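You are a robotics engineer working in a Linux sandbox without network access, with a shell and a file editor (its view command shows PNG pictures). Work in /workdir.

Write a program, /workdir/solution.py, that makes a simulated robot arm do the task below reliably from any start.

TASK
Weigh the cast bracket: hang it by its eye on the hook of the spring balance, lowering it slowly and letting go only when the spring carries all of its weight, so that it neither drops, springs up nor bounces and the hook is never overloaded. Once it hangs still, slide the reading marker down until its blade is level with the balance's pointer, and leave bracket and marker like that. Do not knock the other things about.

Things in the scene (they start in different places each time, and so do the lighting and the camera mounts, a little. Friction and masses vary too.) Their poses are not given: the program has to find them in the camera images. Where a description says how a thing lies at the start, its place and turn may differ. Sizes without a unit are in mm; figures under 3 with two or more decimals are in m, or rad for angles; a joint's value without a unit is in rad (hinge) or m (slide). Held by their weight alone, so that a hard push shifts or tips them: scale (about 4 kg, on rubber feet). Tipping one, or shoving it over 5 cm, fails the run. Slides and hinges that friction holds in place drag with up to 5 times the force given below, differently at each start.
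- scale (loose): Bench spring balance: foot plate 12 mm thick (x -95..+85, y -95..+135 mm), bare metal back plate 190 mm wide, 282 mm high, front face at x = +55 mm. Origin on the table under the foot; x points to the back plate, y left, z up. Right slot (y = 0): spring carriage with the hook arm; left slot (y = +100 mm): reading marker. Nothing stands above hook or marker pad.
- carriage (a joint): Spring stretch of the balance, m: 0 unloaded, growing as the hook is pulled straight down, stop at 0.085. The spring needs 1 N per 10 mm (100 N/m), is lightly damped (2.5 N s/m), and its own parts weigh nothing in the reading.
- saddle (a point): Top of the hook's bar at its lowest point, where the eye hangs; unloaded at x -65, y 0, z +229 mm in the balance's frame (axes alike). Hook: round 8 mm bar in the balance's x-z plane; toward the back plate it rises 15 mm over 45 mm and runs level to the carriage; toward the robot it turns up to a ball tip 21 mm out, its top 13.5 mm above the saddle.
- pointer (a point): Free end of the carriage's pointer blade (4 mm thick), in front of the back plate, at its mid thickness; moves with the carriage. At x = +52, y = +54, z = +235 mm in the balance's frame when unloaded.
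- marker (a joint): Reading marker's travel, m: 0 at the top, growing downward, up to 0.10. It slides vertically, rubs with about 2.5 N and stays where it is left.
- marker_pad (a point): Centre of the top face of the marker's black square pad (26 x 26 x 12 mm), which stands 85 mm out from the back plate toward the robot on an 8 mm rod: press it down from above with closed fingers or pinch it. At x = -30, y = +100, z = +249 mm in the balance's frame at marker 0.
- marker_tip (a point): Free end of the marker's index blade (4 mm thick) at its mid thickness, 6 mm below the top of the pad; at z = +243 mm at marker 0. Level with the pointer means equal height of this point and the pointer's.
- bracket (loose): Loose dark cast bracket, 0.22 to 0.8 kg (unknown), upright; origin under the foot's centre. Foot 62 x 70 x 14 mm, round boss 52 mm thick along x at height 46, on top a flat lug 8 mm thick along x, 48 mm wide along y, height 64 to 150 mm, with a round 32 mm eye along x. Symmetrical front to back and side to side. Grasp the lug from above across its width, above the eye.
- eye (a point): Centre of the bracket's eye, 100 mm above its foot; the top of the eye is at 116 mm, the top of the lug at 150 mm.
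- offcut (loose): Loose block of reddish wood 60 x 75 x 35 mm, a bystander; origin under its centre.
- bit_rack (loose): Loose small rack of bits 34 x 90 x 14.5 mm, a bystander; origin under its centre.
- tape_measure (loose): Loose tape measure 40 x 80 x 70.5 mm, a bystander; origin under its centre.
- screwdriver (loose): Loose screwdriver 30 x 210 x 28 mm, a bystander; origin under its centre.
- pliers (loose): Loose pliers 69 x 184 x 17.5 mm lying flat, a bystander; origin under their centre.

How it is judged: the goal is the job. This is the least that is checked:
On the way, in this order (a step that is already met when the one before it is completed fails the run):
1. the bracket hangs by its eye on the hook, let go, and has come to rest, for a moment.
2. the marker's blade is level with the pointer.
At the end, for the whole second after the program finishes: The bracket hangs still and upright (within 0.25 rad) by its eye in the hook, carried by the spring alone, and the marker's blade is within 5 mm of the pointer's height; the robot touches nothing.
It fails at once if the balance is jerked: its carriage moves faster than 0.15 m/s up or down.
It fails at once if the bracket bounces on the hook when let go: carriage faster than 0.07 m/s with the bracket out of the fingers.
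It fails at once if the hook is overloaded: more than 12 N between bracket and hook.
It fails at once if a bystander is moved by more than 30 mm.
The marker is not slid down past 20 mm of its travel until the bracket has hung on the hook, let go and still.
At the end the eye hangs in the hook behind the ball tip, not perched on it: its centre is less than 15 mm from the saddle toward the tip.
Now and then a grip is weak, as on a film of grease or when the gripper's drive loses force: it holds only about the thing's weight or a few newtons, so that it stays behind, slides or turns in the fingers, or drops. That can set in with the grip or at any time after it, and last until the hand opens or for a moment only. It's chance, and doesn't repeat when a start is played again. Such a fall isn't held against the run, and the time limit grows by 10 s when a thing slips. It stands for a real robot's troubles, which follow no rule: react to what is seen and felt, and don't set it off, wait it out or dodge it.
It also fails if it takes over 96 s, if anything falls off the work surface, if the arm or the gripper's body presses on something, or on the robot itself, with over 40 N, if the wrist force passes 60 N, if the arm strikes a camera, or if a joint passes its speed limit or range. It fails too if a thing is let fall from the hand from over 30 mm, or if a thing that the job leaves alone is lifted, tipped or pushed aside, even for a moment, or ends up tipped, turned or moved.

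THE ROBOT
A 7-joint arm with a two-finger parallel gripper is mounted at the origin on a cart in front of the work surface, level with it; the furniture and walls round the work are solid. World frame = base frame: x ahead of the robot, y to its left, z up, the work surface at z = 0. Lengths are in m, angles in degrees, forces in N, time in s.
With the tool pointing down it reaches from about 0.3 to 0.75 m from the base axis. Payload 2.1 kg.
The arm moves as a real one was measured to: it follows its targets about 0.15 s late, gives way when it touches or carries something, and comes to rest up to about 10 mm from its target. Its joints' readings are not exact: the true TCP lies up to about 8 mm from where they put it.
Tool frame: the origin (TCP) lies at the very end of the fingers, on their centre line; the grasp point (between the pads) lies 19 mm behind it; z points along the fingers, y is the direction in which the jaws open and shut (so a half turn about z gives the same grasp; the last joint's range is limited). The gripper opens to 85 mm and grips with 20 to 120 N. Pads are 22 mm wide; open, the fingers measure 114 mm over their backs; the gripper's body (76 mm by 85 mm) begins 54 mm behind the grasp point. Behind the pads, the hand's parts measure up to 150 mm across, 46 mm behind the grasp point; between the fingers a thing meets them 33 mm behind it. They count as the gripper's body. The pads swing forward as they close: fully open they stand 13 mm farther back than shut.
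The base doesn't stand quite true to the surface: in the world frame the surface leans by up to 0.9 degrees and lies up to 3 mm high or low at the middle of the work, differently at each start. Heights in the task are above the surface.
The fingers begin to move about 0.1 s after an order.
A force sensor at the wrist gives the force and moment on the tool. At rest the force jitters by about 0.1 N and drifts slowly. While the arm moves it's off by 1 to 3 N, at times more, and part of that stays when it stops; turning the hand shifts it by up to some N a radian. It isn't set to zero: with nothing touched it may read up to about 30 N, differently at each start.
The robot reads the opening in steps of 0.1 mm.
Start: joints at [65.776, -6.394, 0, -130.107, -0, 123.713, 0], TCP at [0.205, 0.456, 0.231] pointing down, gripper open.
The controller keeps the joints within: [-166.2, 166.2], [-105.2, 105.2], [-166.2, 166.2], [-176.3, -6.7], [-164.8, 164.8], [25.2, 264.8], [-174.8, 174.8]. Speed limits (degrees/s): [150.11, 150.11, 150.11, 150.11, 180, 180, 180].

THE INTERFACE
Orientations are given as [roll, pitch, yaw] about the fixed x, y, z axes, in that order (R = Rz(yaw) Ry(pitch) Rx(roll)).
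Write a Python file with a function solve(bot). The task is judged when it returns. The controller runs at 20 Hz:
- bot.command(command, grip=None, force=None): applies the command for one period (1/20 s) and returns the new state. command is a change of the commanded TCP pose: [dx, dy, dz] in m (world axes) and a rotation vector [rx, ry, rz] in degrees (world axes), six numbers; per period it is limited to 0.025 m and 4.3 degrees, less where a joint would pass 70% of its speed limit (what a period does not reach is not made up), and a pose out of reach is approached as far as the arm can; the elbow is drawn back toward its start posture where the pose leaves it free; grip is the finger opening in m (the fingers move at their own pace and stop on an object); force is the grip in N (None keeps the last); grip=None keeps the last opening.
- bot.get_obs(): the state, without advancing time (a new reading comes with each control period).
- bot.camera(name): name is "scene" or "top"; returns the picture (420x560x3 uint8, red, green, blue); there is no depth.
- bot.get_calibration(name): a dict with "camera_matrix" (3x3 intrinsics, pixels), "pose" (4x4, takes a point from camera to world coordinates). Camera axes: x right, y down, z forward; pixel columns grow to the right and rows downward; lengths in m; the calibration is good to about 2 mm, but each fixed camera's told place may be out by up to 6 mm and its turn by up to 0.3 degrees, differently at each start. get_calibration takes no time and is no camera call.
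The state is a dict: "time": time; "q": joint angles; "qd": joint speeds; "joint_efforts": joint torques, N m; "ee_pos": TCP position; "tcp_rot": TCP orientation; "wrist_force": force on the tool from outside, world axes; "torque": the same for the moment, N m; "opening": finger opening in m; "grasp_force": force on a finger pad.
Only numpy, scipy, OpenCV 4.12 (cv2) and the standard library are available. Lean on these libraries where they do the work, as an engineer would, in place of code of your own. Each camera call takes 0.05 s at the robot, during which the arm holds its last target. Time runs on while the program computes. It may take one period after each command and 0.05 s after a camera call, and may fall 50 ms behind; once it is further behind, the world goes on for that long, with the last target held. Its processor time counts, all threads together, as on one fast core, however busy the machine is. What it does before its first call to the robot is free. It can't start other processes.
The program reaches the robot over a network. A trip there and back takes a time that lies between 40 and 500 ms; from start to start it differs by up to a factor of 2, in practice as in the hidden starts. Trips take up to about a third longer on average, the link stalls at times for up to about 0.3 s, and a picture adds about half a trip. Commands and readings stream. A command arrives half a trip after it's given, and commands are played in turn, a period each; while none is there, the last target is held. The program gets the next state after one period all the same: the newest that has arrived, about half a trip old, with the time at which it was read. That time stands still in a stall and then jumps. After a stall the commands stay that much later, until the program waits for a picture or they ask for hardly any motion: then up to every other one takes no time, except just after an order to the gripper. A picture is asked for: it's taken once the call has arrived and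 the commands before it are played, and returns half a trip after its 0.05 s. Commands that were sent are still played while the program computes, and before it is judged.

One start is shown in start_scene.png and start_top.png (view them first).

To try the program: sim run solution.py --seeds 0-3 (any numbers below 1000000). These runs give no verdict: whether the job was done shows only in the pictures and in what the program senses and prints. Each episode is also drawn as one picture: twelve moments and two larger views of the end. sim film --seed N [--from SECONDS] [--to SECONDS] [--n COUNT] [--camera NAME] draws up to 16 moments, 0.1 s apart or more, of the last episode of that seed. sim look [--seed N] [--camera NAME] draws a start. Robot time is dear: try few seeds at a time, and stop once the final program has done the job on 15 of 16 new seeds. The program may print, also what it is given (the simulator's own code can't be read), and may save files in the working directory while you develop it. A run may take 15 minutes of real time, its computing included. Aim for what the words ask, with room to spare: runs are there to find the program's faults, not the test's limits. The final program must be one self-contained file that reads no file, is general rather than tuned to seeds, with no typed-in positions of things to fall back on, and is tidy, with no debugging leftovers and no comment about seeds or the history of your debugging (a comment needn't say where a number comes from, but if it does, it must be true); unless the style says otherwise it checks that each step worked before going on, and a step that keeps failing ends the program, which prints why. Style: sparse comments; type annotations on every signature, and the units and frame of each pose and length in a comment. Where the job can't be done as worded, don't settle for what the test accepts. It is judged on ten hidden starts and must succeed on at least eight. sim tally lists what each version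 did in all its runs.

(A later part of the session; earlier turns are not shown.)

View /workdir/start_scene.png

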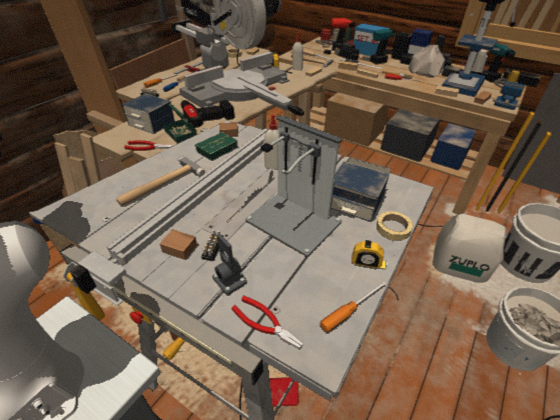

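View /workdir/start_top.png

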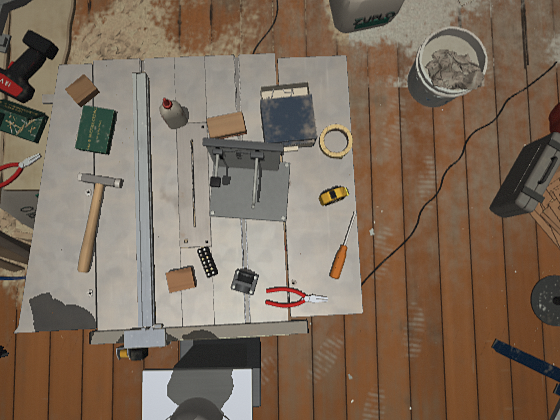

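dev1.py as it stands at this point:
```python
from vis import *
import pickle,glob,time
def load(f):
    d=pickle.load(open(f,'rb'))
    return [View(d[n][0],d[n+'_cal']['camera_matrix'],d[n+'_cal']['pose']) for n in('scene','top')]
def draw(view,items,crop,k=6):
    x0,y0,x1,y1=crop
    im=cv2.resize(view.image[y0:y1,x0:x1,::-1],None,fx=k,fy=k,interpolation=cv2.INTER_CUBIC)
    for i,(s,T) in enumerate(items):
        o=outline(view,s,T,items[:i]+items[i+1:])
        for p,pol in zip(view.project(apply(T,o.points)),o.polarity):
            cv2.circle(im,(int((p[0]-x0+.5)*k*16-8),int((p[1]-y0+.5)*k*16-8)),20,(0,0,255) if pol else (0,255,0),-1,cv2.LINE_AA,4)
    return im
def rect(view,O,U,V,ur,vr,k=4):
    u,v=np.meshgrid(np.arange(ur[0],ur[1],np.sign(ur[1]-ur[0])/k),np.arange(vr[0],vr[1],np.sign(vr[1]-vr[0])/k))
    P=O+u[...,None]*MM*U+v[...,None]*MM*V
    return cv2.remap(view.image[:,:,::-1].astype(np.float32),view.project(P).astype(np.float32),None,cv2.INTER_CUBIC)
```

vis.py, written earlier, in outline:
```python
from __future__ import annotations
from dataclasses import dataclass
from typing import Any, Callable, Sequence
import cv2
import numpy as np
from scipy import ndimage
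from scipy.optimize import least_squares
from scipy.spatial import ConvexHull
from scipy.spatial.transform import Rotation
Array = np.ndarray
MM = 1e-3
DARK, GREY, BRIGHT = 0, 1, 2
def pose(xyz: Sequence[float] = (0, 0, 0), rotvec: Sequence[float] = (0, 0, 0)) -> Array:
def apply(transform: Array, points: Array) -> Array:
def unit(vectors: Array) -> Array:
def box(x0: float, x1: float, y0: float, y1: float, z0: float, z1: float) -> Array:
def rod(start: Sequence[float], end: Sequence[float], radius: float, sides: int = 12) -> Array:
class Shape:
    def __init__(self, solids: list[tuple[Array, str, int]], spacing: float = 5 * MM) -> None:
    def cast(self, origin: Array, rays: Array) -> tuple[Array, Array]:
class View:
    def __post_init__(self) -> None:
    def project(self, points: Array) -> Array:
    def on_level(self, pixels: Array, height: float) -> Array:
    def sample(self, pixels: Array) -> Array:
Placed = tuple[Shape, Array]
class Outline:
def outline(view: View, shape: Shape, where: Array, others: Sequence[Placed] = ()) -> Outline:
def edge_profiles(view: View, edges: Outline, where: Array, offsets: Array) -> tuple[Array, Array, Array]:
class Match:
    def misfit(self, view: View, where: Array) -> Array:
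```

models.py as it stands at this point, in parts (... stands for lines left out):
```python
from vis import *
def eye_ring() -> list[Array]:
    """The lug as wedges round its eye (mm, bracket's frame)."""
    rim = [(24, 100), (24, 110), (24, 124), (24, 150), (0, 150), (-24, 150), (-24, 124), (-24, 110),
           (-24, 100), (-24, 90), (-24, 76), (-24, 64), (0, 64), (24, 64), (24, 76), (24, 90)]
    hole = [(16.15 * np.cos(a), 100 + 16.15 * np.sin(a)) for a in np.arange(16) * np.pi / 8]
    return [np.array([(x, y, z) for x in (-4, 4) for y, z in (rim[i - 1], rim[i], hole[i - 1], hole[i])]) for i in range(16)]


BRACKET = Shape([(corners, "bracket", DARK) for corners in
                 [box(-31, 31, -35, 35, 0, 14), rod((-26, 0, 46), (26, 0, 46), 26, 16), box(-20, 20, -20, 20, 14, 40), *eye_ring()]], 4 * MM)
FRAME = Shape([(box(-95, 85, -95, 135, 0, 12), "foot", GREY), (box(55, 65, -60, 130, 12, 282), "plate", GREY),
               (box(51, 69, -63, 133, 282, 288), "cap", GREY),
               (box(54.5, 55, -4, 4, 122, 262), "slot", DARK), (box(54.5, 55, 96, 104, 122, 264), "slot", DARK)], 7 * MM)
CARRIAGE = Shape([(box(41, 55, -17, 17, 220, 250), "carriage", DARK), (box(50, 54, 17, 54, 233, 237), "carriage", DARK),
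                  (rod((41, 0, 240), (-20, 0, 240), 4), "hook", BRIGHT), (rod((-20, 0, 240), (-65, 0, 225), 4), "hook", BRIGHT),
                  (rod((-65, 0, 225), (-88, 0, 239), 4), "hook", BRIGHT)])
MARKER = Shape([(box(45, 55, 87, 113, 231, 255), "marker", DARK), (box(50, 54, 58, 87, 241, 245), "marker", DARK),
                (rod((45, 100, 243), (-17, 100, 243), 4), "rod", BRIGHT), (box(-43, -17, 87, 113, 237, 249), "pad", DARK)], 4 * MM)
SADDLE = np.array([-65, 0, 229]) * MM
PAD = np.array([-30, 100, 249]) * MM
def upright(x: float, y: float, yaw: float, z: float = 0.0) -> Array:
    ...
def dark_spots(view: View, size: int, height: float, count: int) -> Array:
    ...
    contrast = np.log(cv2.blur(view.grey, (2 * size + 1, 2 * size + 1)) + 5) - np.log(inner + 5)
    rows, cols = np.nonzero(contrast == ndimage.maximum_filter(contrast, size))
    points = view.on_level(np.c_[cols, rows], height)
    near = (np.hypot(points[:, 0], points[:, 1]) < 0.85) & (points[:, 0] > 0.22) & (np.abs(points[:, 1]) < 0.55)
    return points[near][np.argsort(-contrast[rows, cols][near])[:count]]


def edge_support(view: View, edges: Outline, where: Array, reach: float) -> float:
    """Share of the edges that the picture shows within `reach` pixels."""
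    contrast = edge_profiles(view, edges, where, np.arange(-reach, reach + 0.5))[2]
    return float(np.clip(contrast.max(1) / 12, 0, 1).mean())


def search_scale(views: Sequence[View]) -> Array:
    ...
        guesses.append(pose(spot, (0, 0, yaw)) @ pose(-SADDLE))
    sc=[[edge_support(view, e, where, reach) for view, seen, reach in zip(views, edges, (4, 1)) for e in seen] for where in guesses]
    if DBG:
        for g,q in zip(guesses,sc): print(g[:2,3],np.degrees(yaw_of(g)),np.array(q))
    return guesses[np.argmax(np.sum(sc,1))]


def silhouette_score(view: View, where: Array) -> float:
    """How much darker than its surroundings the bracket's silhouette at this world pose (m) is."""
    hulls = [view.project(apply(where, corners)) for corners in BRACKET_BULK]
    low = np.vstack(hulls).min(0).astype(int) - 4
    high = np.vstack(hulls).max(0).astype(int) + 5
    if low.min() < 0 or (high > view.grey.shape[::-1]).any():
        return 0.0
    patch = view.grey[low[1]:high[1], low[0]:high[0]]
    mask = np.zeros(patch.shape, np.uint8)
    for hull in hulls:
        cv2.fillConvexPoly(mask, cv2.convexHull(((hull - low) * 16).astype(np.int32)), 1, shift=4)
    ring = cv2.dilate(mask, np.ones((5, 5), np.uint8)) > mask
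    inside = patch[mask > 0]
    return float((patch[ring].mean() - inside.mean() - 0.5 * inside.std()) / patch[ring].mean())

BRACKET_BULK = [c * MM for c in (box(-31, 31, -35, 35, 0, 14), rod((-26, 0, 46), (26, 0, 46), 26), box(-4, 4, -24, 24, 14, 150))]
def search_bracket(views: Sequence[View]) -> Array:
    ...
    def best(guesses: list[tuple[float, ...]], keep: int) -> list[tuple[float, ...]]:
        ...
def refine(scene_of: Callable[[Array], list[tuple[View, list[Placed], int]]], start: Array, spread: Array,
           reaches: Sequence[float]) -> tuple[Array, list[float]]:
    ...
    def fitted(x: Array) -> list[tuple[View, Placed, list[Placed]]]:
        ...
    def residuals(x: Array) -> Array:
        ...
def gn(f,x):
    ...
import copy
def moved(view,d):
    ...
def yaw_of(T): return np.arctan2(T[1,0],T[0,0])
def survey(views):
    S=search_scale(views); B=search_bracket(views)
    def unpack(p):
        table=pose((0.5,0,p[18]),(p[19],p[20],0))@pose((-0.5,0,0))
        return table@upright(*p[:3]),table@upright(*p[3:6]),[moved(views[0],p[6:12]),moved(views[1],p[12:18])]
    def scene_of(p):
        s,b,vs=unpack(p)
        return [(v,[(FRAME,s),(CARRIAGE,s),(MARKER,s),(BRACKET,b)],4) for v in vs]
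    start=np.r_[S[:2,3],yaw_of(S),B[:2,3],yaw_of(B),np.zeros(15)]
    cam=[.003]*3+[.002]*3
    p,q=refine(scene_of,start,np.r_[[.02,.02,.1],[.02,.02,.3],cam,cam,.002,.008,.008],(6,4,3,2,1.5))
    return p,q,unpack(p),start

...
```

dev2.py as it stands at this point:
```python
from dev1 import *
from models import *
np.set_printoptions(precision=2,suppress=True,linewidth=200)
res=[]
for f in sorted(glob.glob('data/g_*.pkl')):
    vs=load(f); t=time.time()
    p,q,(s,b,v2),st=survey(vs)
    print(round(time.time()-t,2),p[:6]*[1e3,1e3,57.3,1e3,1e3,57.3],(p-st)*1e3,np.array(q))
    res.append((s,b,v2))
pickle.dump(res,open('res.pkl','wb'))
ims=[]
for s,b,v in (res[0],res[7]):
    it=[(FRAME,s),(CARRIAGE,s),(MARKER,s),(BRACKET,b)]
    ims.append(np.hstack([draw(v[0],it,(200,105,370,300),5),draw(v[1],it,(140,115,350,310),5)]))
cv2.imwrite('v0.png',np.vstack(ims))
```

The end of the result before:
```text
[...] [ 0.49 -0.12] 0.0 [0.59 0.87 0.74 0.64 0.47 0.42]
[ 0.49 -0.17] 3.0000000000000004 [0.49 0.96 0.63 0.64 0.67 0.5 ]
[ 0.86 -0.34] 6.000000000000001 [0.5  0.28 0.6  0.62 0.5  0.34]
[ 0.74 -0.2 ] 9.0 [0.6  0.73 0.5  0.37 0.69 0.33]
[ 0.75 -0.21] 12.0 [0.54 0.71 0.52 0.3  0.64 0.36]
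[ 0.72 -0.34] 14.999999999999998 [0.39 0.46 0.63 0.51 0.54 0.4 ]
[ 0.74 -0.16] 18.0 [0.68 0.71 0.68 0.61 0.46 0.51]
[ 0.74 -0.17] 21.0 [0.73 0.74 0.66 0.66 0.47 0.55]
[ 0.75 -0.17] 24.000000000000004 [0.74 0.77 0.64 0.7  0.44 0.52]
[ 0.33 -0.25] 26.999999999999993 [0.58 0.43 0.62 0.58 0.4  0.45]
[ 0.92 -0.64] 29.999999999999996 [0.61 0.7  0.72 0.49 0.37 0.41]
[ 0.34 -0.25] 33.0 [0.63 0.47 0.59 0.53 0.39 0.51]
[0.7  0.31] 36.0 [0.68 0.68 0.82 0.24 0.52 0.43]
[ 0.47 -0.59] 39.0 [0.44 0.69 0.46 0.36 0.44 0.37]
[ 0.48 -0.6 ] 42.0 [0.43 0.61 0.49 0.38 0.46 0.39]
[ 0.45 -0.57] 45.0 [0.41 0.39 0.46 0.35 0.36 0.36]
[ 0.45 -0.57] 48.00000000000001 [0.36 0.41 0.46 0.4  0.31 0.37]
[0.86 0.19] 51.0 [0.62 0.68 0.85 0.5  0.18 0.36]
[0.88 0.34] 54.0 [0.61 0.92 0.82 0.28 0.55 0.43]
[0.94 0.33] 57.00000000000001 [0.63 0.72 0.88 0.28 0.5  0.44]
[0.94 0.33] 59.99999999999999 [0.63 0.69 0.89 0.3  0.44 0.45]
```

```bash
cd /workdir; python3 - <<'E'
s=open('models.py').read()
a=s.index('def edge_support'); b=s.index('def silhouette_score')
s=s[:a]+'''def search_scale(top: View) -> Array:
    """Rough world pose (m) of the balance: edge directions of its foot, hook and cap, matched on maps of their levels."""
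    cell, half, corner = 4 * MM, 42, np.array([0.15, -0.7])
    grid = np.mgrid[0:230, 0:330].transpose(1, 2, 0) * cell + corner
    nominal = upright(*top.pose[:2, 3], 0)
    parts = [(shape, nominal) for shape in (FRAME, CARRIAGE, MARKER)]
    edges = [outline(top, shape, nominal, parts) for shape, _ in parts]
    points, beside = np.vstack([e.points for e in edges]), np.vstack([e.beside for e in edges])
    levels = []
    for height in (0.012, 0.242, 0.283):
        flat = np.log(top.sample(top.project(np.dstack([grid, np.full(grid.shape[:2], height)]))).clip(0) + 10)
        slope = cv2.Sobel(flat, cv2.CV_32F, 0, 1) + 1j * cv2.Sobel(flat, cv2.CV_32F, 1, 0)
        direction = ndimage.gaussian_filter(slope ** 2 / (np.abs(slope) ** 2 + 0.1), 0.8)
        near = np.abs(points[:, 2] - height) < 0.011
        levels.append((np.dstack([direction.real, direction.imag]).astype(np.float32),
                       points[near, :2] @ (1, 1j), np.angle((beside - points)[near, :2] @ (1, 1j))))
    found = []
    for yaw in np.radians(np.arange(-60, 61, 3)):
        score = 0
        for direction, spots, angles in levels:
            turned = spots * np.exp(1j * yaw) / cell + half * (1 + 1j)
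            template = np.zeros((2 * half + 1, 2 * half + 1, 2), np.float32)
            np.add.at(template, (turned.real.round().astype(int), turned.imag.round().astype(int)),
                      np.c_[np.cos(2 * (angles + yaw)), np.sin(2 * (angles + yaw))])
            score = score + cv2.matchTemplate(direction, template, cv2.TM_CCORR) / len(spots)
        _, peak, _, (col, row) = cv2.minMaxLoc(score)
        found.append((peak, *grid[row + half, col + half], yaw))
    if DBG:
        b=max(found); print('scale',b[0],max(f[0] for f in found if np.hypot(f[1]-b[1],f[2]-b[2])>0.03))
    return upright(*max(found)[1:])


'''+s[b:]
s=s.replace("search_scale(views)","search_scale(views[1])").replace("DBG=0","DBG=1")
a=s.index('FRAME = '); b=s.index('SADDLE =')
s=s[:a]+'''import json,os
D=dict(foot=[-95, 85, -95, 135, 0, 12],plate=[55, 65, -60, 130, 12, 280],cap=[51, 69, -63, 133, 278, 284],s0=[54.5, 55, -4.5, 4.5, 120, 263],s1=[54.5, 55, 95.5, 104.5, 120, 263],
  carr=[39, 54, -16, 16, 219, 247],mark=[41, 54, 88, 112, 232, 251],pad=[-43, -17, 87, 113, 237, 249],b0=[50, 54, 16, 54, 233, 237],b1=[50, 54, 58, 88, 241, 245])
if os.path.exists('dims.json'): D=json.load(open('dims.json'))
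FRAME = Shape([(box(*D['foot']), "foot", GREY), (box(*D['plate']), "plate", GREY),
               (box(*D['cap']), "cap", GREY),
               (box(*D['s0']), "slot", DARK), (box(*D['s1']), "slot", DARK)], 7 * MM)
CARRIAGE = Shape([(box(*D['carr']), "carriage", DARK), (box(*D['b0']), "carriage", DARK),
                  (rod((41, 0, 240), (-20, 0, 240), 4), "hook", BRIGHT), (rod((-20, 0, 240), (-65, 0, 225), 4), "hook", BRIGHT),
                  (rod((-65, 0, 225), (-88, 0, 238), 4), "hook", BRIGHT)])
MARKER = Shape([(box(*D['mark']), "marker", DARK), (box(*D['b1']), "marker", DARK),
                (rod((45, 100, 243), (-17, 100, 243), 4), "rod", BRIGHT), (box(*D['pad']), "pad", DARK)], 4 * MM)
'''+s[b:]
open('models.py','w').write(s)
E
cat > dev4.py <<'E'
from dev1 import *
from models import *
np.set_printoptions(precision=2,suppress=True,linewidth=200)
res=pickle.load(open('res.pkl','rb'))
names=[(k,i) for k in D for i in range(6)]
rows=[];rs=[];cam=[]
for s,b,vs in res:
  it=[(FRAME,s),(CARRIAGE,s),(MARKER,s),(BRACKET,b)]
  for ci,v in enumerate(vs):
    for j in range(3):
        o=outline(v,*it[j],it[:j]+it[j+1:]); m=match(v,o,s,2.0); e=m.misfit(v,s)
        G=np.array([(Match(m.points+1e-3*a,m.normals,m.pixels,m.weights).misfit(v,s)-e) for a in np.eye(3)]).T
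        P=m.points*1e3; J=np.zeros((len(e),len(names)))
        for n,(k,i) in enumerate(names):
            d=np.array(D[k]); on=(np.abs(P[:,i//2]-d[i])<1e-3)&np.all((P>d[::2]-1e-3)&(P<d[1::2]+1e-3),1)
            J[on,n]=G[on,i//2]
        w=m.weights/np.hypot(1,e/0.8); rows.append(J*w[:,None]); rs.append(e*w); cam.append(np.full(len(e),ci))
J=np.vstack(rows); r=np.concatenate(rs); cam=np.concatenate(cam)
dx=-np.linalg.solve(J.T@J+0.5*np.eye(len(names)),J.T@r).reshape(-1,6)
import sys
for k,d in zip(D,dx):
    print(k,np.array(D[k]),d)
    if k in('cap','carr','mark'): D[k]=list(np.array(D[k])+d)
    if k in('s0','s1'): D[k][2:]=list(np.array(D[k][2:])+d[2:])
    if k=='plate': D[k][1:4]=list(np.array(D[k][1:4])+d[1:4])
json.dump(D,open('dims.json','w'))
E
export OMP_NUM_THREADS=1; for i in 1 2 3; do python3 dev2.py >/dev/null; python3 dev4.py > /dev/null; done;  python3 dev2.py; python3 dev4.py
```

View /workdir/v0.png

```text
scale 1.188008427619934 0.8676133155822754
0.72 [ 678.75  -59.74   10.13  449.49 -158.56   23.06] [ 4.75 -3.74 19.72  4.77  0.66 40.7  -2.01 -1.07 -0.77 -0.74 -1.6   0.8   1.64 -0.89 -0.33  3.1   1.21  0.17 -0.76  2.24 16.5 ] [0.83 0.74 0.13 0.72 0.9  0.75 0.66 0.95]
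scale 1.077852487564087 0.8469025492668152
0.73 [ 686.98 -130.38  -11.59  515.85 -306.94   12.56] [ -7.02  -2.38   7.23  -4.41  -0.73 -42.58   0.89   0.16   4.99  -1.92   0.17  -0.47   1.3    3.52   3.54  -0.15   0.61   0.51   3.18   6.73   5.84] [0.8  0.55 0.61 0.73 0.88 0.57 0.65 0.73]
scale 1.3549766540527344 0.8335270881652832
0.74 [ 642.75 -170.56  -11.12  418.51   48.98   -8.65] [  4.75   1.44  15.45   4.91   8.14 110.84   0.45  -2.23  -4.91   1.49  -1.31   0.21  -1.4   -1.5   -0.98   0.55  -0.33   0.97  -2.67  -6.39  -5.66] [0.78 0.64 0.63 0.61 0.9  0.8  0.62 0.93]
scale 1.4083986282348633 0.7902821898460388
0.75 [ 692.27 -136.71   -5.27  530.06  -50.9   -41.18] [  2.27   3.29  12.74   3.18   2.75 -33.32   1.27   0.38  -2.33  -0.11  -0.55   0.8   -2.09  -0.92  -0.75   1.3    0.14   0.19  -0.86   6.99   1.94] [0.84 0.68 0.08 0.91 0.94 0.44 0.46 0.95]
scale 1.367236852645874 0.6886590123176575
0.77 [ 651.55 -112.99    1.71  488.21 -204.14  -10.9 ] [  1.55   3.01 -22.6    0.37   3.29 -28.51   3.01  -1.54  -4.49   0.31  -0.45   1.52  -3.68  -0.07   0.79   0.93  -1.     0.15  -1.5   -2.23  -9.66] [0.87 0.59 0.51 0.73 0.94 0.46 0.55 1.  ]
scale 1.26615309715271 0.8984538316726685
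0.79 [ 656.35 -215.49   -9.67  435.45 -142.6   -25.32] [ -5.65   4.51 -11.66  -0.77   2.39 243.5    3.48  -2.51  -0.91   0.08  -0.43  -1.07  -2.09   2.77   1.55  -0.56  -1.27   2.05  -0.35   2.99   3.03] [0.75 0.54 0.3  0.55 0.86 0.48 0.62 0.5 ]
scale 1.4636857509613037 0.8405182361602783
0.78 [ 614.22 -203.31    6.28  499.91   17.27   -2.02] [  4.22   0.69   4.89   3.56   0.3  -35.29   1.05   0.67  -2.81   0.32  -1.44   1.45  -2.3   -1.36   0.41   2.02   0.4    0.38  -0.42  -6.36   7.44] [0.84 0.79 0.57 0.72 0.94 0.55 0.71 0.98]
scale 1.4229488372802734 0.7868635654449463
0.76 [ 649.82 -249.11    5.98  514.9   -54.75   -7.13] [-8.18 -1.11 -0.35  4.58 -0.56 37.39  2.31 -1.62  2.25  0.54  0.18  0.03 -0.58  3.36 -1.69 -0.59 -0.5   0.52 -0.54 -7.45 17.85] [0.84 0.88 0.34 0.69 0.87 0.83 0.85 0.93]
scale 1.338326334953308 1.0646204948425293
0.77 [ 661.85  -50.27   -6.25  511.07 -211.24   37.57] [ -0.15   1.73  -4.36  -0.69  -0.59 -29.76   1.7   -1.56  -0.55  -0.49  -0.57  -0.69  -1.23   1.54   3.72  -0.28   0.06   1.35   1.01  13.86  -6.25] [0.81 0.5  0.58 0.81 0.91 0.54 0.63 0.96]
scale 1.3660593032836914 0.9016624689102173
0.77 [665.8  -98.18  -2.97 486.53 -83.63  -6.42] [-0.2   1.82  0.51  3.55  4.52 49.82  2.16  2.66 -0.64 -0.76 -0.07 -0.19 -2.82 -0.49  2.96  1.19 -0.74  0.7   2.02 -1.02 13.  ] [0.84 0.53 0.13 0.72 0.91 0.62 0.58 1.  ]
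scale 1.1745316982269287 0.8624933958053589
0.77 [ 659.47 -184.14   -8.18  466.41 -296.96   -0.65] [  1.47   3.86  14.25   0.77  -0.97 -11.38   0.97   2.91   0.86  -0.94  -0.66   0.19  -1.5   -0.23   1.55   1.38   0.94   0.59   1.92  11.02  12.81] [0.85 0.5  0.26 0.78 0.94 0.61 0.66 0.92]
scale 1.2400637865066528 0.8554176092147827
0.78 [ 693.29 -165.02   -9.97  461.79 -240.49  -17.1 ] [ -0.71  -1.02 -16.97   1.78  -0.34 -36.57   0.49   1.72   0.46   0.05   0.42   2.56  -0.9   -0.34   0.05   1.49   1.09  -2.     0.71  -3.27  12.9 ] [0.79 0.57 0.18 0.7  0.91 0.66 0.46 0.99]
foot [-95  85 -95 135   0  12] [-0.61 -0.2  -0.31  0.49  0.54  0.38]
plate [ 55.    64.83 -60.22 130.91  12.   280.  ] [ 1.24 -0.06  0.04  0.16 -0.66 -0.  ]
cap [ 51.86  70.11 -64.48 134.92 276.04 282.54] [ 0.22  0.21 -0.01  0.21 -0.33 -0.32]
s0 [ 54.5   55.    -4.5    4.64 119.87 263.33] [ 0.33 -1.08  0.07  0.07 -0.08  0.02]
s1 [ 54.5   55.    95.59 105.31 119.91 263.87] [ 0.03 -1.42  0.05  0.02 -0.03  0.06]
carr [ 38.05  55.84 -15.95  16.81 221.93 248.05] [ 0.04 -0.   -0.64  0.08  0.2  -0.24]
mark [ 38.57  55.9   87.31 113.18 230.9  247.56] [-0.05 -0.   -0.31  0.16 -0.14 -0.98]
pad [-43 -17  87 113 237 249] [-0.1  -2.04 -0.04 -0.97 -0.87 -0.14]
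b0 [ 50  54  16  54 233 237] [ 0.54 -0.9  -0.    0.37  0.48  1.02]
b1 [ 50  54  58  88 241 245] [ 0.41  0.54  0.93 -0.   -1.89 -2.  ]
```

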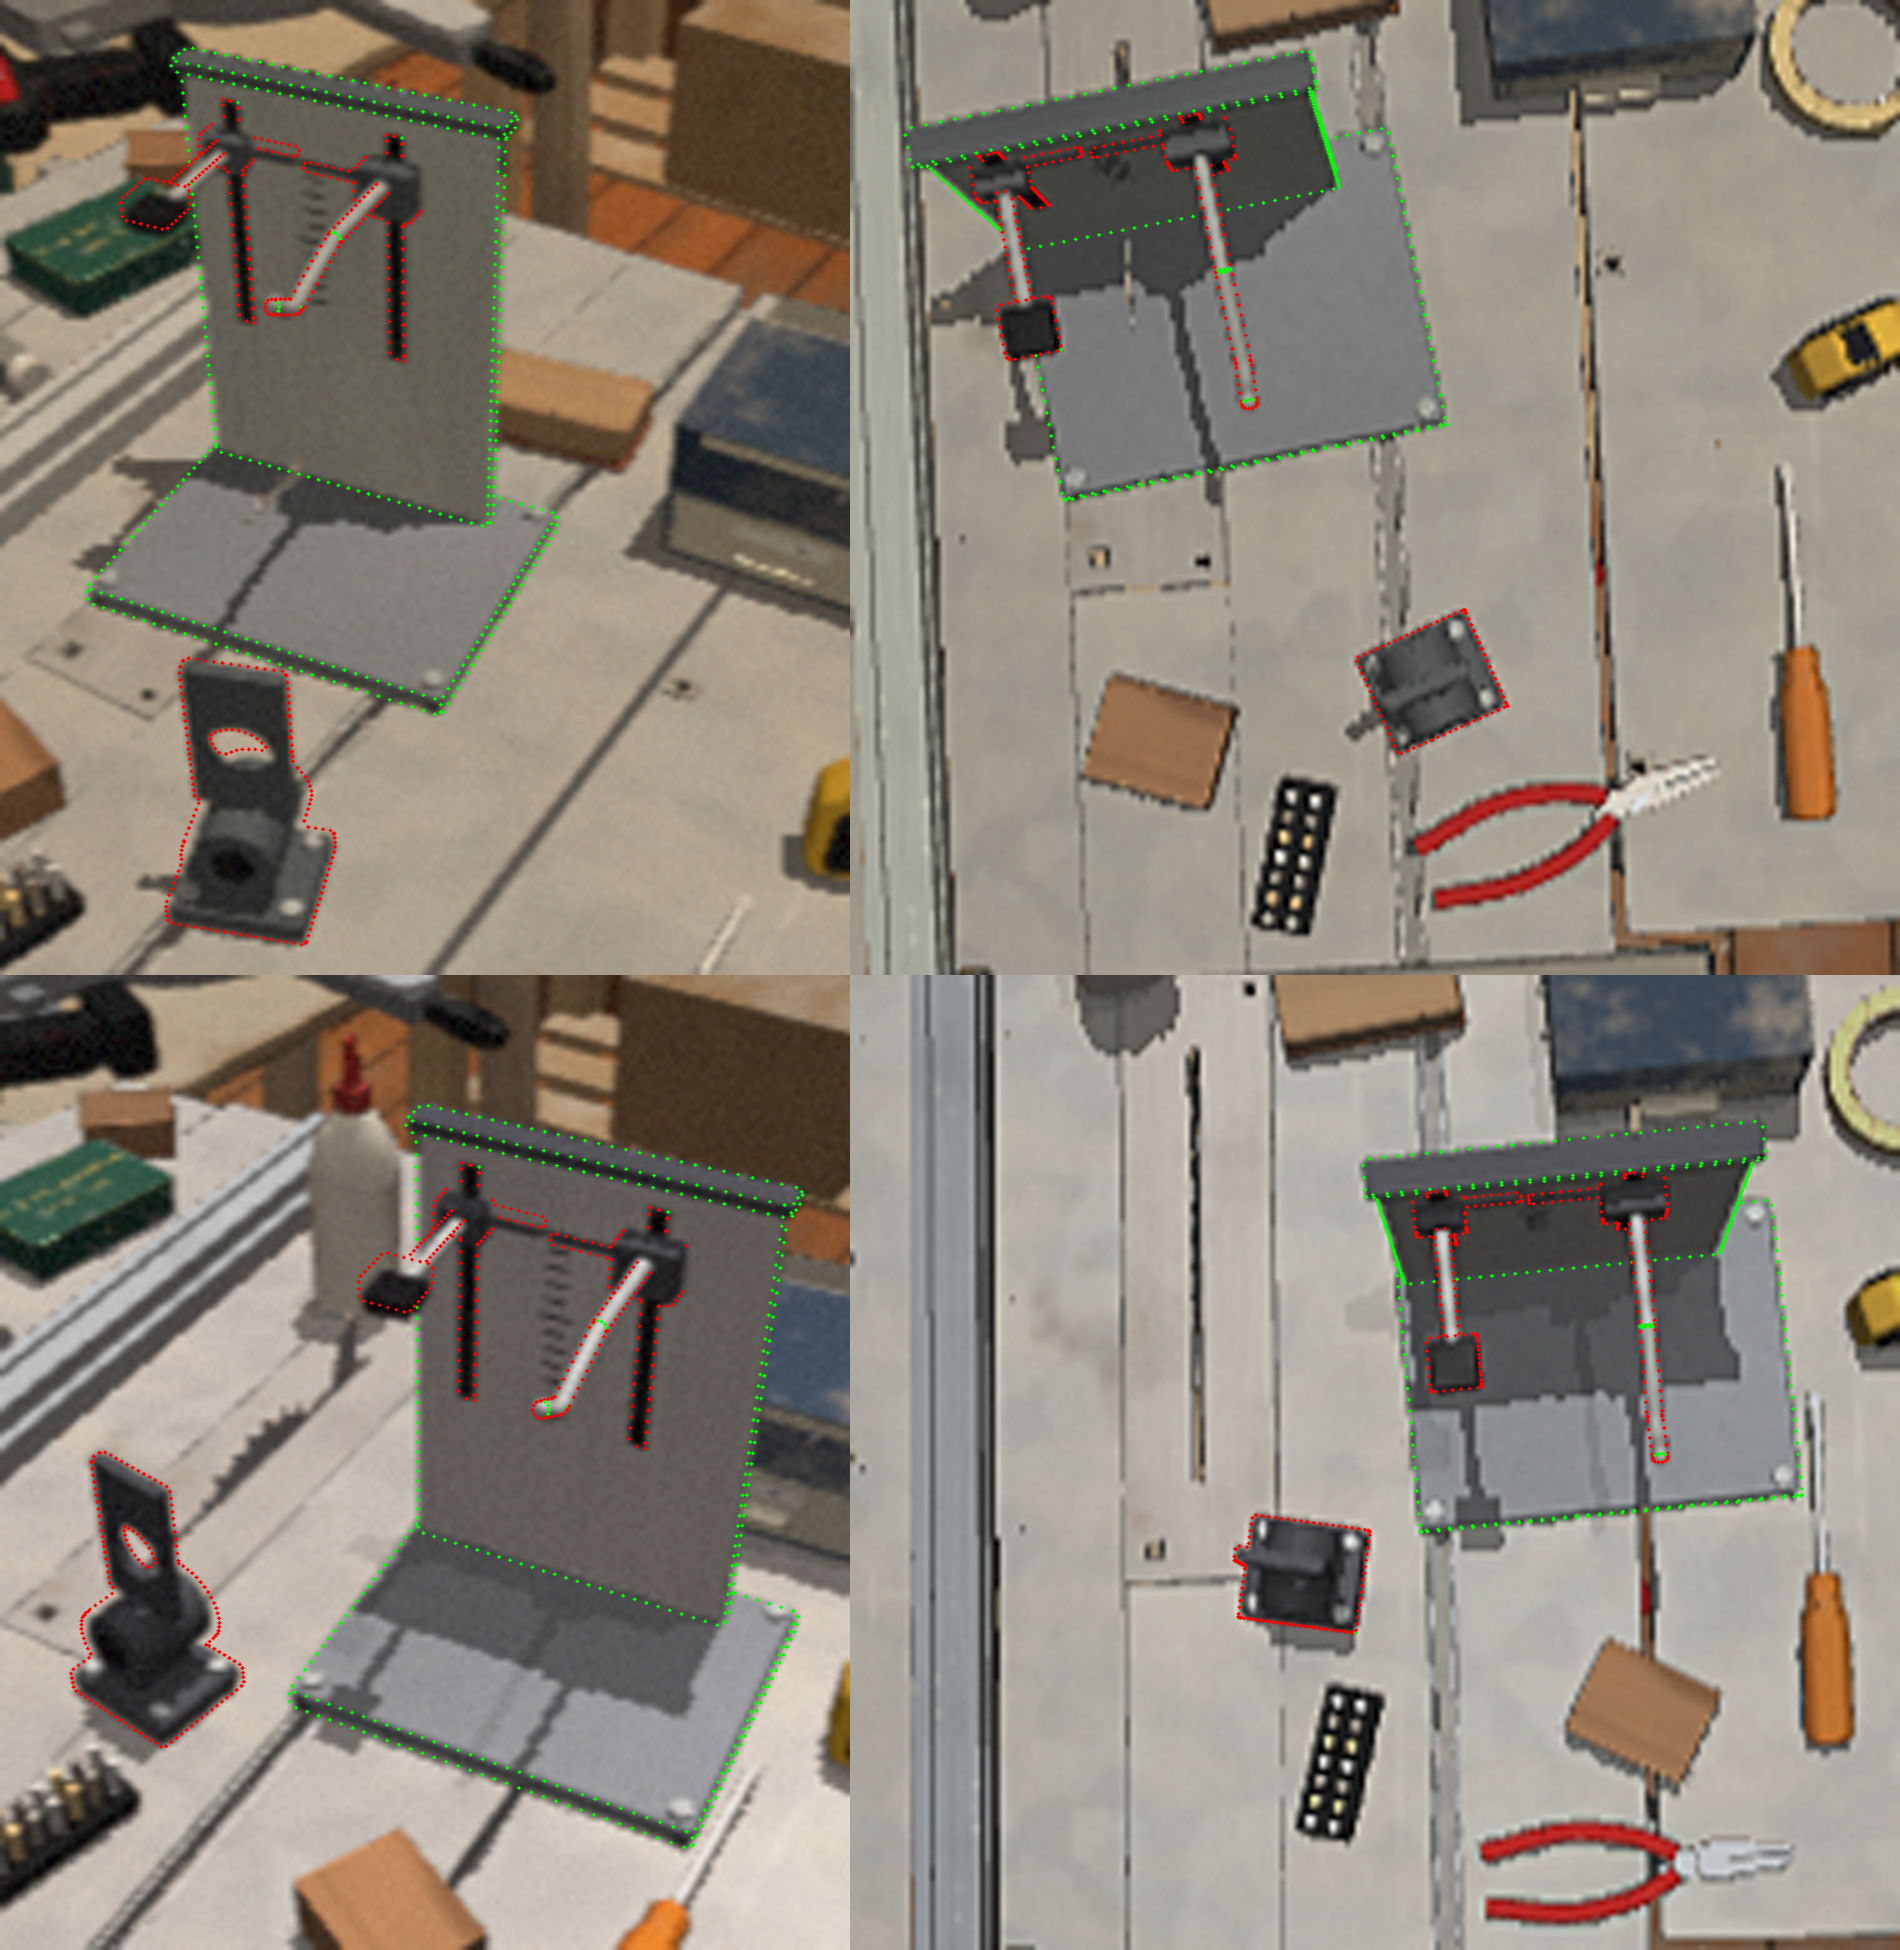

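```bash
cd /workdir; rm dims.json; python3 - <<'E'
s=open('models.py').read()
a=s.index("D=dict("); b=s.index("if os.path.exists")
s=s[:a]+'''D=dict(foot=[-95, 85, -95, 135, 0, 12],plate=[55, 65, -60, 130, 12, 280],cap=[52, 70, -64, 134, 276, 282],s0=[54.5, 55, -4.5, 4.5, 120, 263.5],s1=[54.5, 55, 95.5, 104.5, 120, 263.5],
  carr=[38, 55, -16, 16, 222, 248],mark=[41, 55, 88, 112, 233, 253],pad=[-43, -17, 87, 113, 237, 249],b0=[50, 54, 16, 54, 233, 237],b1=[50, 54, 58, 88, 241, 245])
'''+s[b:]
s=s.replace("(MARKER,s),(BRACKET,b)],4)","(MARKER,s@pose((0,0,-p[21]))),(BRACKET,b)],4)").replace("np.zeros(15)]","np.zeros(15),0.004]").replace(".008,.008],(6,4,3,2,1.5)",".008,.008,.01],(6,4,4,3,2,1.5)").replace("DBG=1","DBG=0")
s=s.replace("rod((-26, 0, 46), (26, 0, 46), 26, 16), box(-20, 20, -20, 20, 14, 40)","rod((-26, 0, 46), (26, 0, 46), 24, 16), box(-20, 20, -20, 20, 14, 40)")
open('models.py','w').write(s)
s=open('dev2.py').read().replace("res.append((s,b,v2))","res.append((s,b,v2)); ms.append(p[21])").replace("res=[]","res=[];ms=[]")+"pickle.dump(ms,open('ms.pkl','wb'))\n"
s=s[:s.index('ims=[]')]+'''pickle.dump(ms,open('ms.pkl','wb'))
ims=[]
for s,b,v in res:
  row=[]
  for c in (0,1):
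    x,y=v[c].project(apply(b,[0,0,.07])).astype(int)
    row.append(draw(v[c],[(BRACKET,b)],(x-23,y-35,x+23,y+35),7))
  ims.append(np.hstack(row))
cv2.imwrite('v0.png',np.vstack([np.hstack(ims[i:i+3]) for i in (0,3,6,9)]))
'''
open('dev2.py','w').write(s)
s=open('dev4.py').read().replace("for s,b,vs in res:","for (s0,b,vs),mk in zip(res,pickle.load(open('ms.pkl','rb'))):\n  s=s0").replace("(MARKER,s)","(MARKER,s@pose((0,0,-mk)))").replace("        o=outline","        s=it[j][1]; o=outline").replace("json.dump(","#")
open('dev4.py','w').write(s)
E
export OMP_NUM_THREADS=1; python3 dev2.py; python3 dev4.py
```

View /workdir/v0.png

```text
0.79 [ 678.    -60.4    10.08  449.09 -159.23   23.27] [ 4.   -4.4  18.86  4.37 -0.   44.34 -2.23 -1.3  -0.31 -0.94 -1.24  0.99  2.05 -0.55  1.56  2.98  1.32 -0.27  0.14  2.05 14.99  2.72] [0.84 0.83 0.78 0.8  0.88 0.78 0.87 0.93]
0.79 [ 687.05 -130.48  -11.47  515.93 -306.89   12.79] [ -6.95  -2.48   9.35  -4.33  -0.69 -38.54   0.91  -0.16   4.73  -1.96   0.16  -0.35   1.28   3.6    4.37  -0.03   0.61   0.45   3.37   6.44   5.44  -4.98] [0.81 0.55 0.65 0.78 0.91 0.57 0.63 0.74]
0.76 [ 642.21 -170.9   -11.05  418.36   48.28   -8.39] [  4.21   1.1   16.67   4.77   7.44 115.44   0.6   -2.36  -4.52   1.27  -1.28   0.57  -1.32  -1.04   0.11   0.71  -0.13   0.74  -2.1   -6.5   -5.34  -2.15] [0.78 0.69 0.69 0.74 0.92 0.8  0.67 0.92]
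0.77 [ 691.64 -137.17   -5.24  529.57  -51.72  -41.21] [  1.64   2.83  13.19   2.69   1.92 -33.77   1.02   0.17  -1.89  -0.33  -0.19   0.99  -1.64  -0.58   0.8    1.26   0.21  -0.26  -0.12   6.57   1.33   5.31] [0.84 0.77 0.49 0.91 0.94 0.41 0.51 0.95]
0.75 [ 651.06 -113.52    1.74  487.92 -204.73  -10.72] [  1.06   2.48 -21.96   0.08   2.69 -25.37   3.12  -1.92  -4.13   0.    -0.36   1.92  -3.45   0.49   2.6    1.05  -0.78  -0.16  -0.71  -2.21 -11.17   0.85] [0.87 0.69 0.58 0.75 0.95 0.41 0.52 1.  ]
0.75 [ 655.76 -215.09   -9.62  435.87 -141.58  -23.19] [ -6.24   4.91 -10.85  -0.35   3.41 280.63   3.54  -2.49  -0.37  -0.29  -0.54  -1.71  -1.86   3.18   2.35  -0.73  -1.49   2.59   0.18   3.51   2.73   1.19] [0.78 0.65 0.64 0.74 0.87 0.44 0.6  0.46]
0.77 [ 613.93 -203.38    6.4   499.64   16.83   -1.9 ] [  3.93   0.62   7.     3.29  -0.14 -33.16   0.93   0.55  -2.51   0.17  -1.31   1.42  -2.04  -1.12   1.23   2.     0.42   0.28  -0.01  -6.14   7.53  -3.75] [0.85 0.81 0.59 0.85 0.95 0.5  0.66 0.97]
0.79 [ 649.05 -249.22    6.05  514.36  -55.58   -7.02] [-8.95 -1.22  0.91  4.04 -1.38 39.24  2.46 -1.82  2.81  0.28  0.04  0.1  -0.42  4.01 -0.1  -0.65 -0.25  0.62  0.29 -7.25 16.41  2.86] [0.83 0.89 0.76 0.77 0.89 0.81 0.89 0.91]
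0.78 [ 661.23  -50.56   -6.22  510.74 -211.73   37.45] [ -0.77   1.44  -3.85  -1.03  -1.09 -31.75   1.78  -1.46  -0.24  -0.48  -0.61  -0.58  -1.25   1.77   5.08  -0.39   0.37   1.32   1.74  14.52  -6.89  -1.31] [0.81 0.52 0.59 0.88 0.88 0.53 0.63 0.96]
0.79 [664.97 -98.68  -2.99 486.13 -84.49  -6.37] [-1.03  1.32  0.12  3.15  3.65 50.69  2.25  2.38 -0.14 -1.04 -0.01  0.06 -2.61  0.13  5.24  1.19 -0.48  0.51  3.09 -1.18 11.79  4.36] [0.84 0.69 0.81 0.77 0.92 0.67 0.78 1.  ]
0.8 [ 658.9  -184.34   -8.23  466.08 -297.29   -0.42] [ 0.9   3.66 13.49  0.44 -1.3  -7.25  0.89  2.44  1.45 -1.44 -0.46  0.28 -1.03  0.39  2.71  1.5   0.83  0.37  2.46 10.11 12.18  2.38] [0.87 0.64 0.68 0.81 0.94 0.48 0.66 0.92]
0.82 [ 692.57 -165.41  -10.03  461.56 -241.    -16.99] [ -1.43  -1.41 -17.9    1.54  -0.85 -34.62   0.6    1.1    1.04  -0.56   0.48   3.01  -0.53   0.52   1.87   1.84   1.18  -2.31   1.52  -3.66  11.94   2.51] [0.8  0.68 0.67 0.76 0.93 0.57 0.69 0.99]
foot [-95  85 -95 135   0  12] [-0.54 -0.3  -0.36  0.32  0.51  0.38]
plate [ 55  65 -60 130  12 280] [ 1.06 -0.06 -0.14  0.36 -0.54 -0.  ]
cap [ 52  70 -64 134 276 282] [ 0.18  0.33 -0.35  0.6  -0.72 -0.31]
s0 [ 54.5  55.   -4.5   4.5 120.  263.5] [ 0.31 -0.89 -0.15 -0.05 -0.22 -0.21]
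s1 [ 54.5  55.   95.5 104.5 120.  263.5] [ 0.05 -1.23 -0.22  0.36 -0.15  0.04]
carr [ 38  55 -16  16 222 248] [ 0.37 -0.28  0.03  0.51 -0.62 -0.09]
mark [ 41  55  88 112 233 253] [-0.92  0.25  0.42  0.87 -0.2  -1.41]
pad [-43 -17  87 113 237 249] [ 0.3  -1.21  0.07 -0.82  1.24 -1.32]
b0 [ 50  54  16  54 233 237] [ 0.48 -0.86 -0.    0.32  0.18  0.75]
b1 [ 50  54  58  88 241 245] [ 0.29 -0.48  0.63 -0.   -0.5  -0.27]
```

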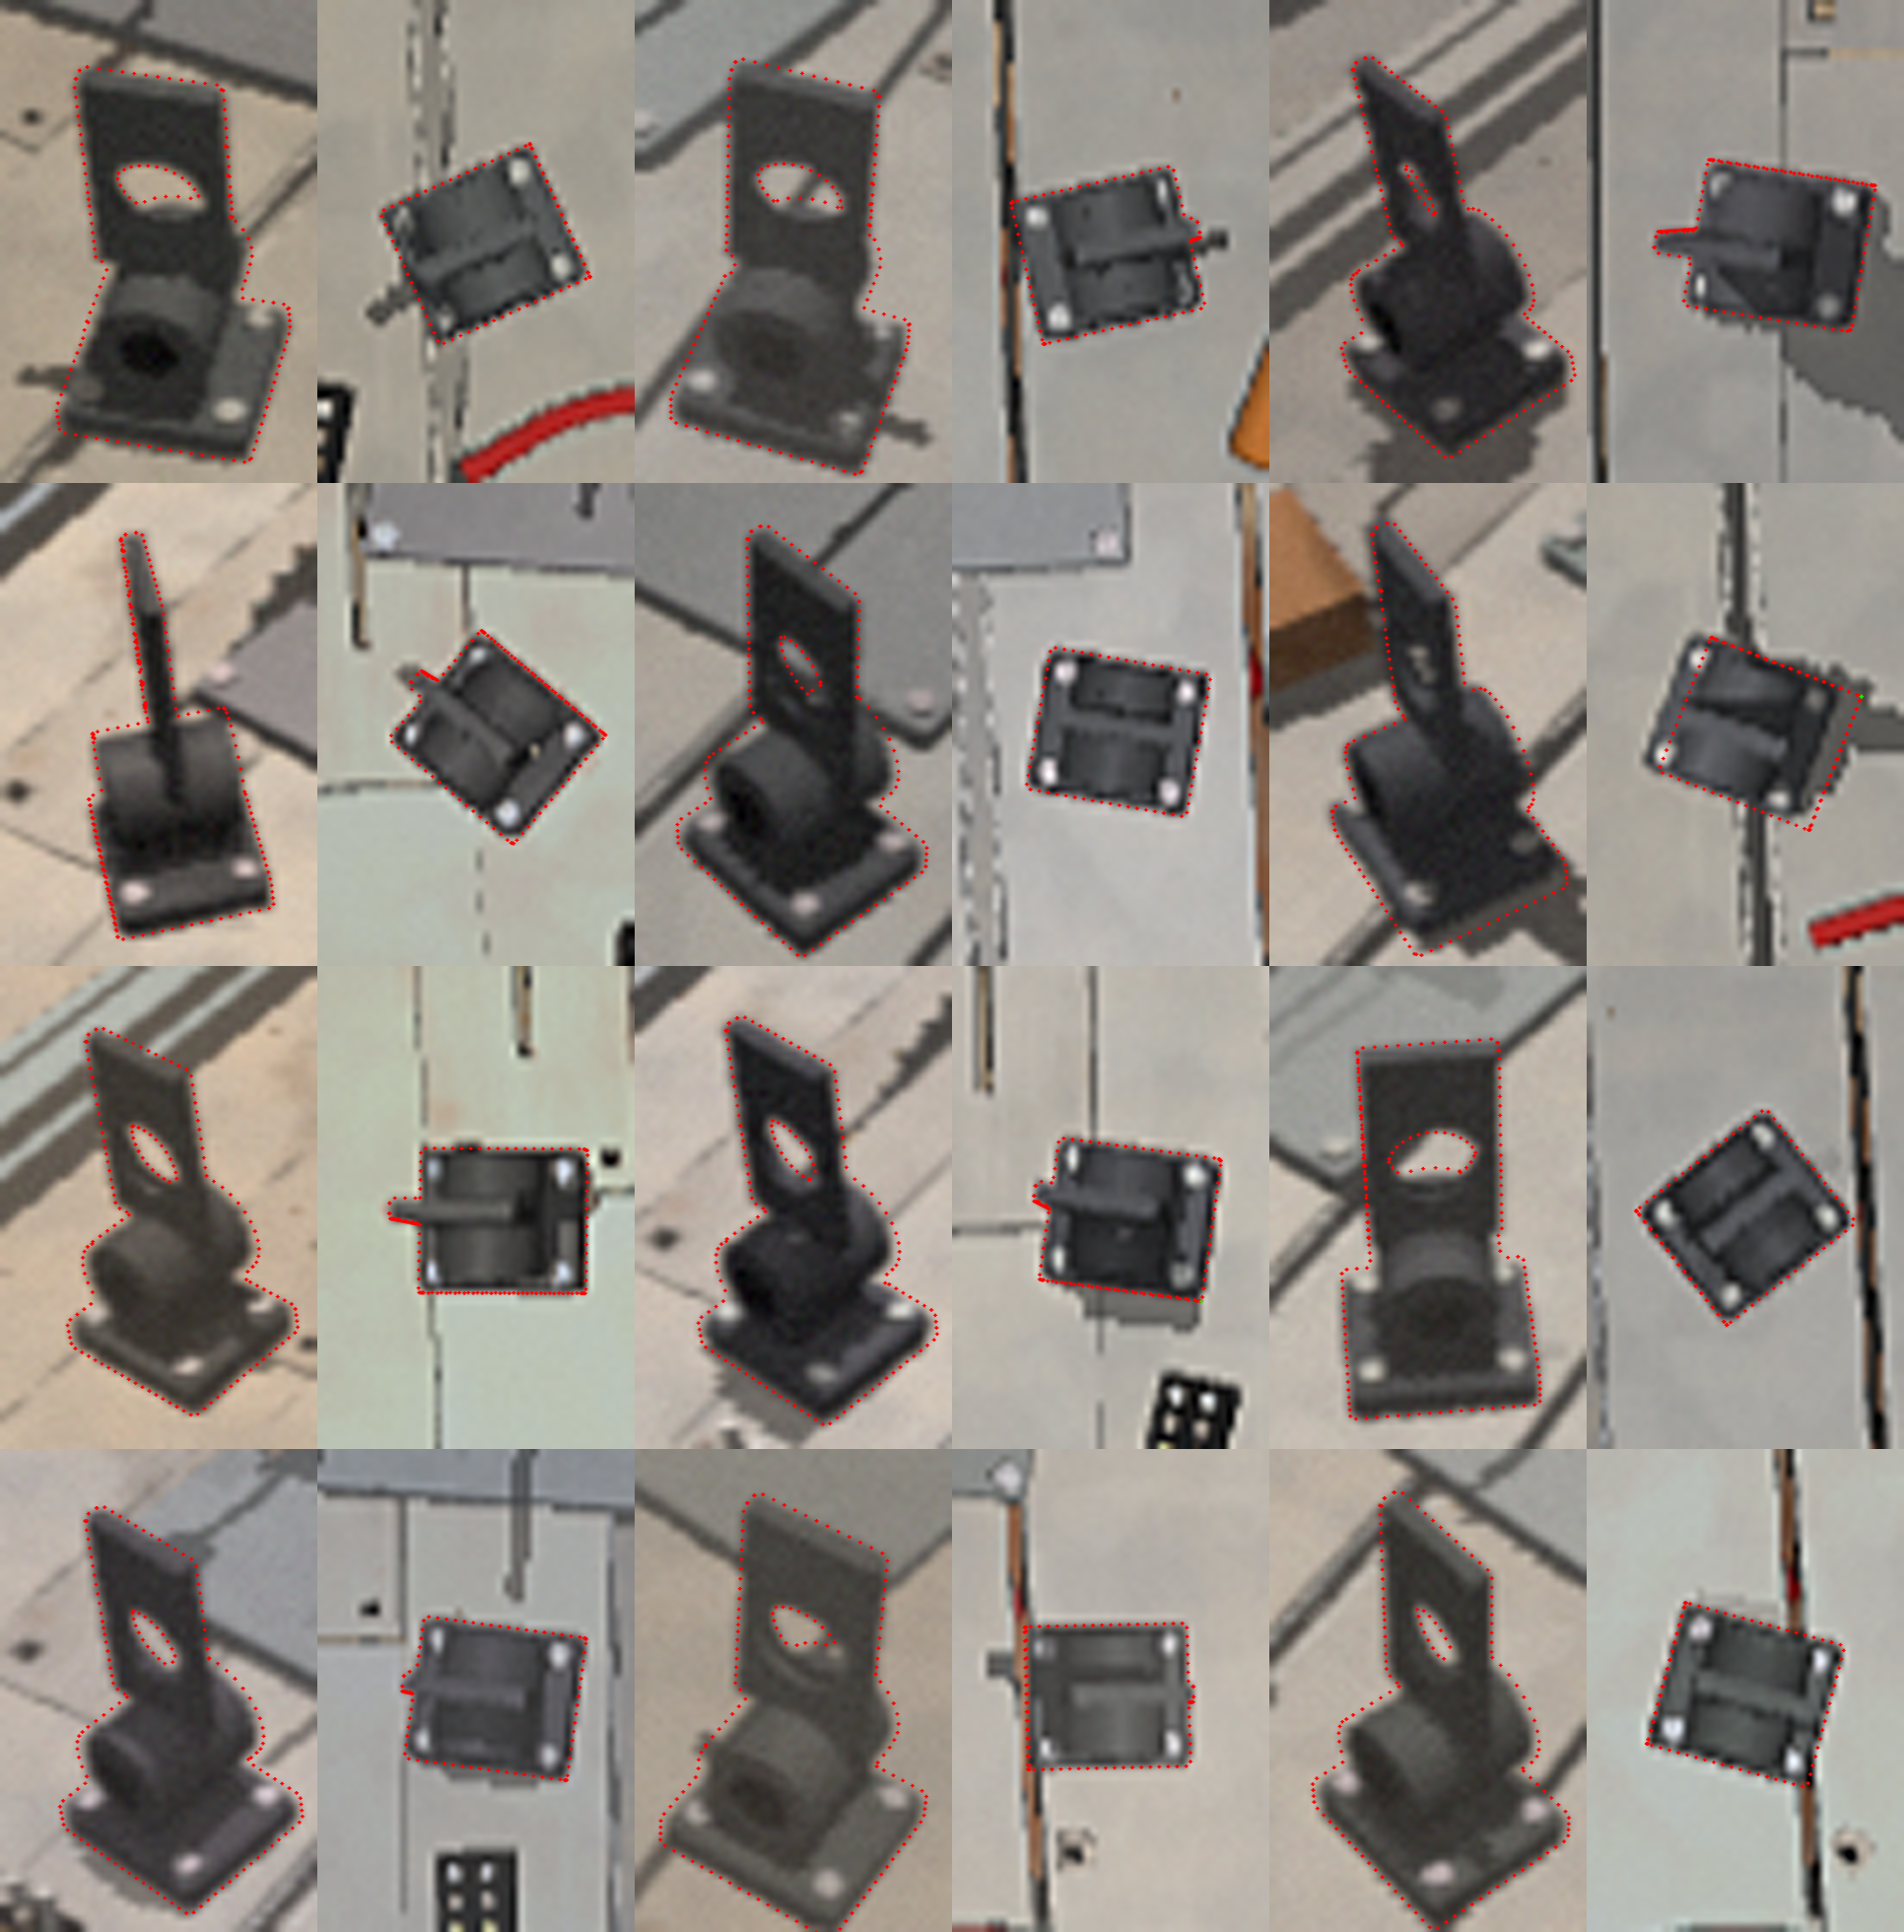

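```bash
cd /workdir; cat > exp_body.py <<'E'
import pickle
class Arm:
    def __init__(s,bot):
        s.bot=bot; s.st=bot.get_obs(); s.pos=s.st['ee_pos'].copy(); s.yaw=s.st['tcp_rot'][2]; s.log=[]; s.tag=''; s.pics=[]
    def step(s,d=(0,0,0),dy=0,**k):
        s.pos=s.pos+d; s.yaw+=dy
        s.st=s.bot.command([*d,0,0,dy],**k); s.log.append(dict(s.st,cmd=s.pos.copy(),tag=s.tag))
    def wait(s,t,**k):
        for _ in range(round(t*20)): s.step(**k)
    def move(s,p,yaw=None,v=0.2):
        d=np.array(p)-s.pos; dy=0 if yaw is None else yaw-s.yaw
        n=int(max(np.linalg.norm(d)/v,abs(dy)/35,0.4)*20)
        u=np.diff(0.5-0.5*np.cos(np.linspace(0,np.pi,n+1)))
        for k in u: s.step(d*k,dy*k)
    def rel(s,d,v): s.move(s.pos+d,v=v)
    def pic(s,n='scene'):
        im=s.bot.camera(n); s.wait(.05); s.pics.append((n,im,s.st,s.tag))
def solve(bot):
    vs=[View(bot.camera(n),bot.get_calibration(n)['camera_matrix'],bot.get_calibration(n)['pose']) for n in('scene','top')]
    p,q,(S,B,v2),_=survey(vs); a=Arm(bot); print(a.st['time'],p[:6])
    by=np.degrees(yaw_of(B)); b=B[:3,3]
    a.tag='go'; a.move(b+(-.05,0,.2),by); a.move(b+(0,0,.175),v=.1); a.wait(1.5); a.tag='hover'; a.pic(); a.pic('top')
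    print(a.st['ee_pos']-a.pos)
    a.tag='empty'
    for v in (.03,.008):
        a.rel((0,0,.02),v); a.wait(1.5); a.rel((0,0,-.02),v); a.wait(1.5)
    e=a.st['ee_pos']-a.pos
    a.tag='down'; a.move(apply(B,(0,0,.125))-e,v=.05); a.wait(1.5); a.pic(); print(a.st['ee_pos']-b)
    a.tag='close'; a.wait(2,grip=0.0,force=60); a.pic()
    a.tag='lift'; a.rel((0,0,.015),.015); a.wait(1.5); a.pic()
    a.tag='full'
    for v in (.03,.008):
        a.rel((0,0,.02),v); a.wait(1.5); a.rel((0,0,-.008),v); a.wait(1.5)
    a.tag='carry'; a.rel((0,0,.03),.05); w=apply(S,(-.135,0,.26)); a.move([w[0],w[1],a.pos[2]],np.degrees(yaw_of(S)),.1); a.move(w,v=.08); a.wait(1.5); a.tag='stand'; a.pic(); a.pic('top')
    a.tag='full2'
    for k in range(3): a.rel((0,0,-.02),.015); a.wait(1.5)
    a.pic()
    a.tag='back'; a.move([b[0]-e[0],b[1]-e[1],a.pos[2]],by,.1); a.wait(.5); a.move(apply(B,(0,0,.125))-e,v=.04); a.wait(1)
    a.tag='open'; o=a.st['opening']
    for g in np.arange(o-.006,o+.004,.00015): a.step(grip=g,force=20); a.log[-1]['g']=g
    a.wait(1,grip=.085); a.rel((0,0,.06),.06); a.wait(.5); a.pic(); a.wait(1.5,grip=0); a.pic()
    pickle.dump(dict(log=a.log,pics=a.pics,S=S,B=B,v=[(v.image,v.matrix,v.pose) for v in v2]),open('data/e_%d.pkl'%int(vs[1].pose[0,3]*1e7),'wb'))
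E
(cat vis.py; grep -v "^from vis" models.py; cat exp_body.py) > exp.py; time sim run exp.py --seeds 0-1; ls data pics
```

```text
seed 0: ran (68.47 s, 0.81 s of it while the program computed)
  peaks (forces smoothed over 0.04 s; joint_speed as a share of its limit): {'wrist_N': 30.07, 'joint_speed': 0.23}
  printed:
    1.35 [ 0.68706779 -0.13047761 -0.20006621  0.51593576 -0.30689147  0.22355311]
    [ 0.00331856  0.00158501 -0.0043872 ]
    [-3.53939763e-05 -8.90766344e-04  1.23891874e-01]
seed 1: ran (65.95 s, 0.81 s of it while the program computed)
  peaks (forces smoothed over 0.04 s; joint_speed as a share of its limit): {'wrist_N': 8.49, 'joint_speed': 0.24}
  printed:
    1.3167 [ 0.67800151 -0.06044594  0.17580091  0.44909421 -0.15926625  0.40520889]
    [-0.00259332 -0.00038873  0.00046887]
    [ 0.00169802 -0.00021049  0.12360406]
seed 0 drawn, picture: /workdir/pics/film_14_0.png
seed 1 drawn, picture: /workdir/pics/film_14_1.png
2 run
data:
e_4697968.pkl
e_4874362.pkl
g_1799217408.683.pkl
g_1799217408.704.pkl
g_4381663.pkl
g_4462170.pkl
g_4485120.pkl
g_4515096.pkl
g_4524346.pkl
g_4584535.pkl
g_4602054.pkl
g_4695944.pkl
g_4737096.pkl
g_4843029.pkl

pics:
film_14_0.png
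film_14_1.png
look_1.png
look_2.png
look_3.png
look_4.png

real	1m4.883s
user	0m0.019s
sys	0m0.011s
```

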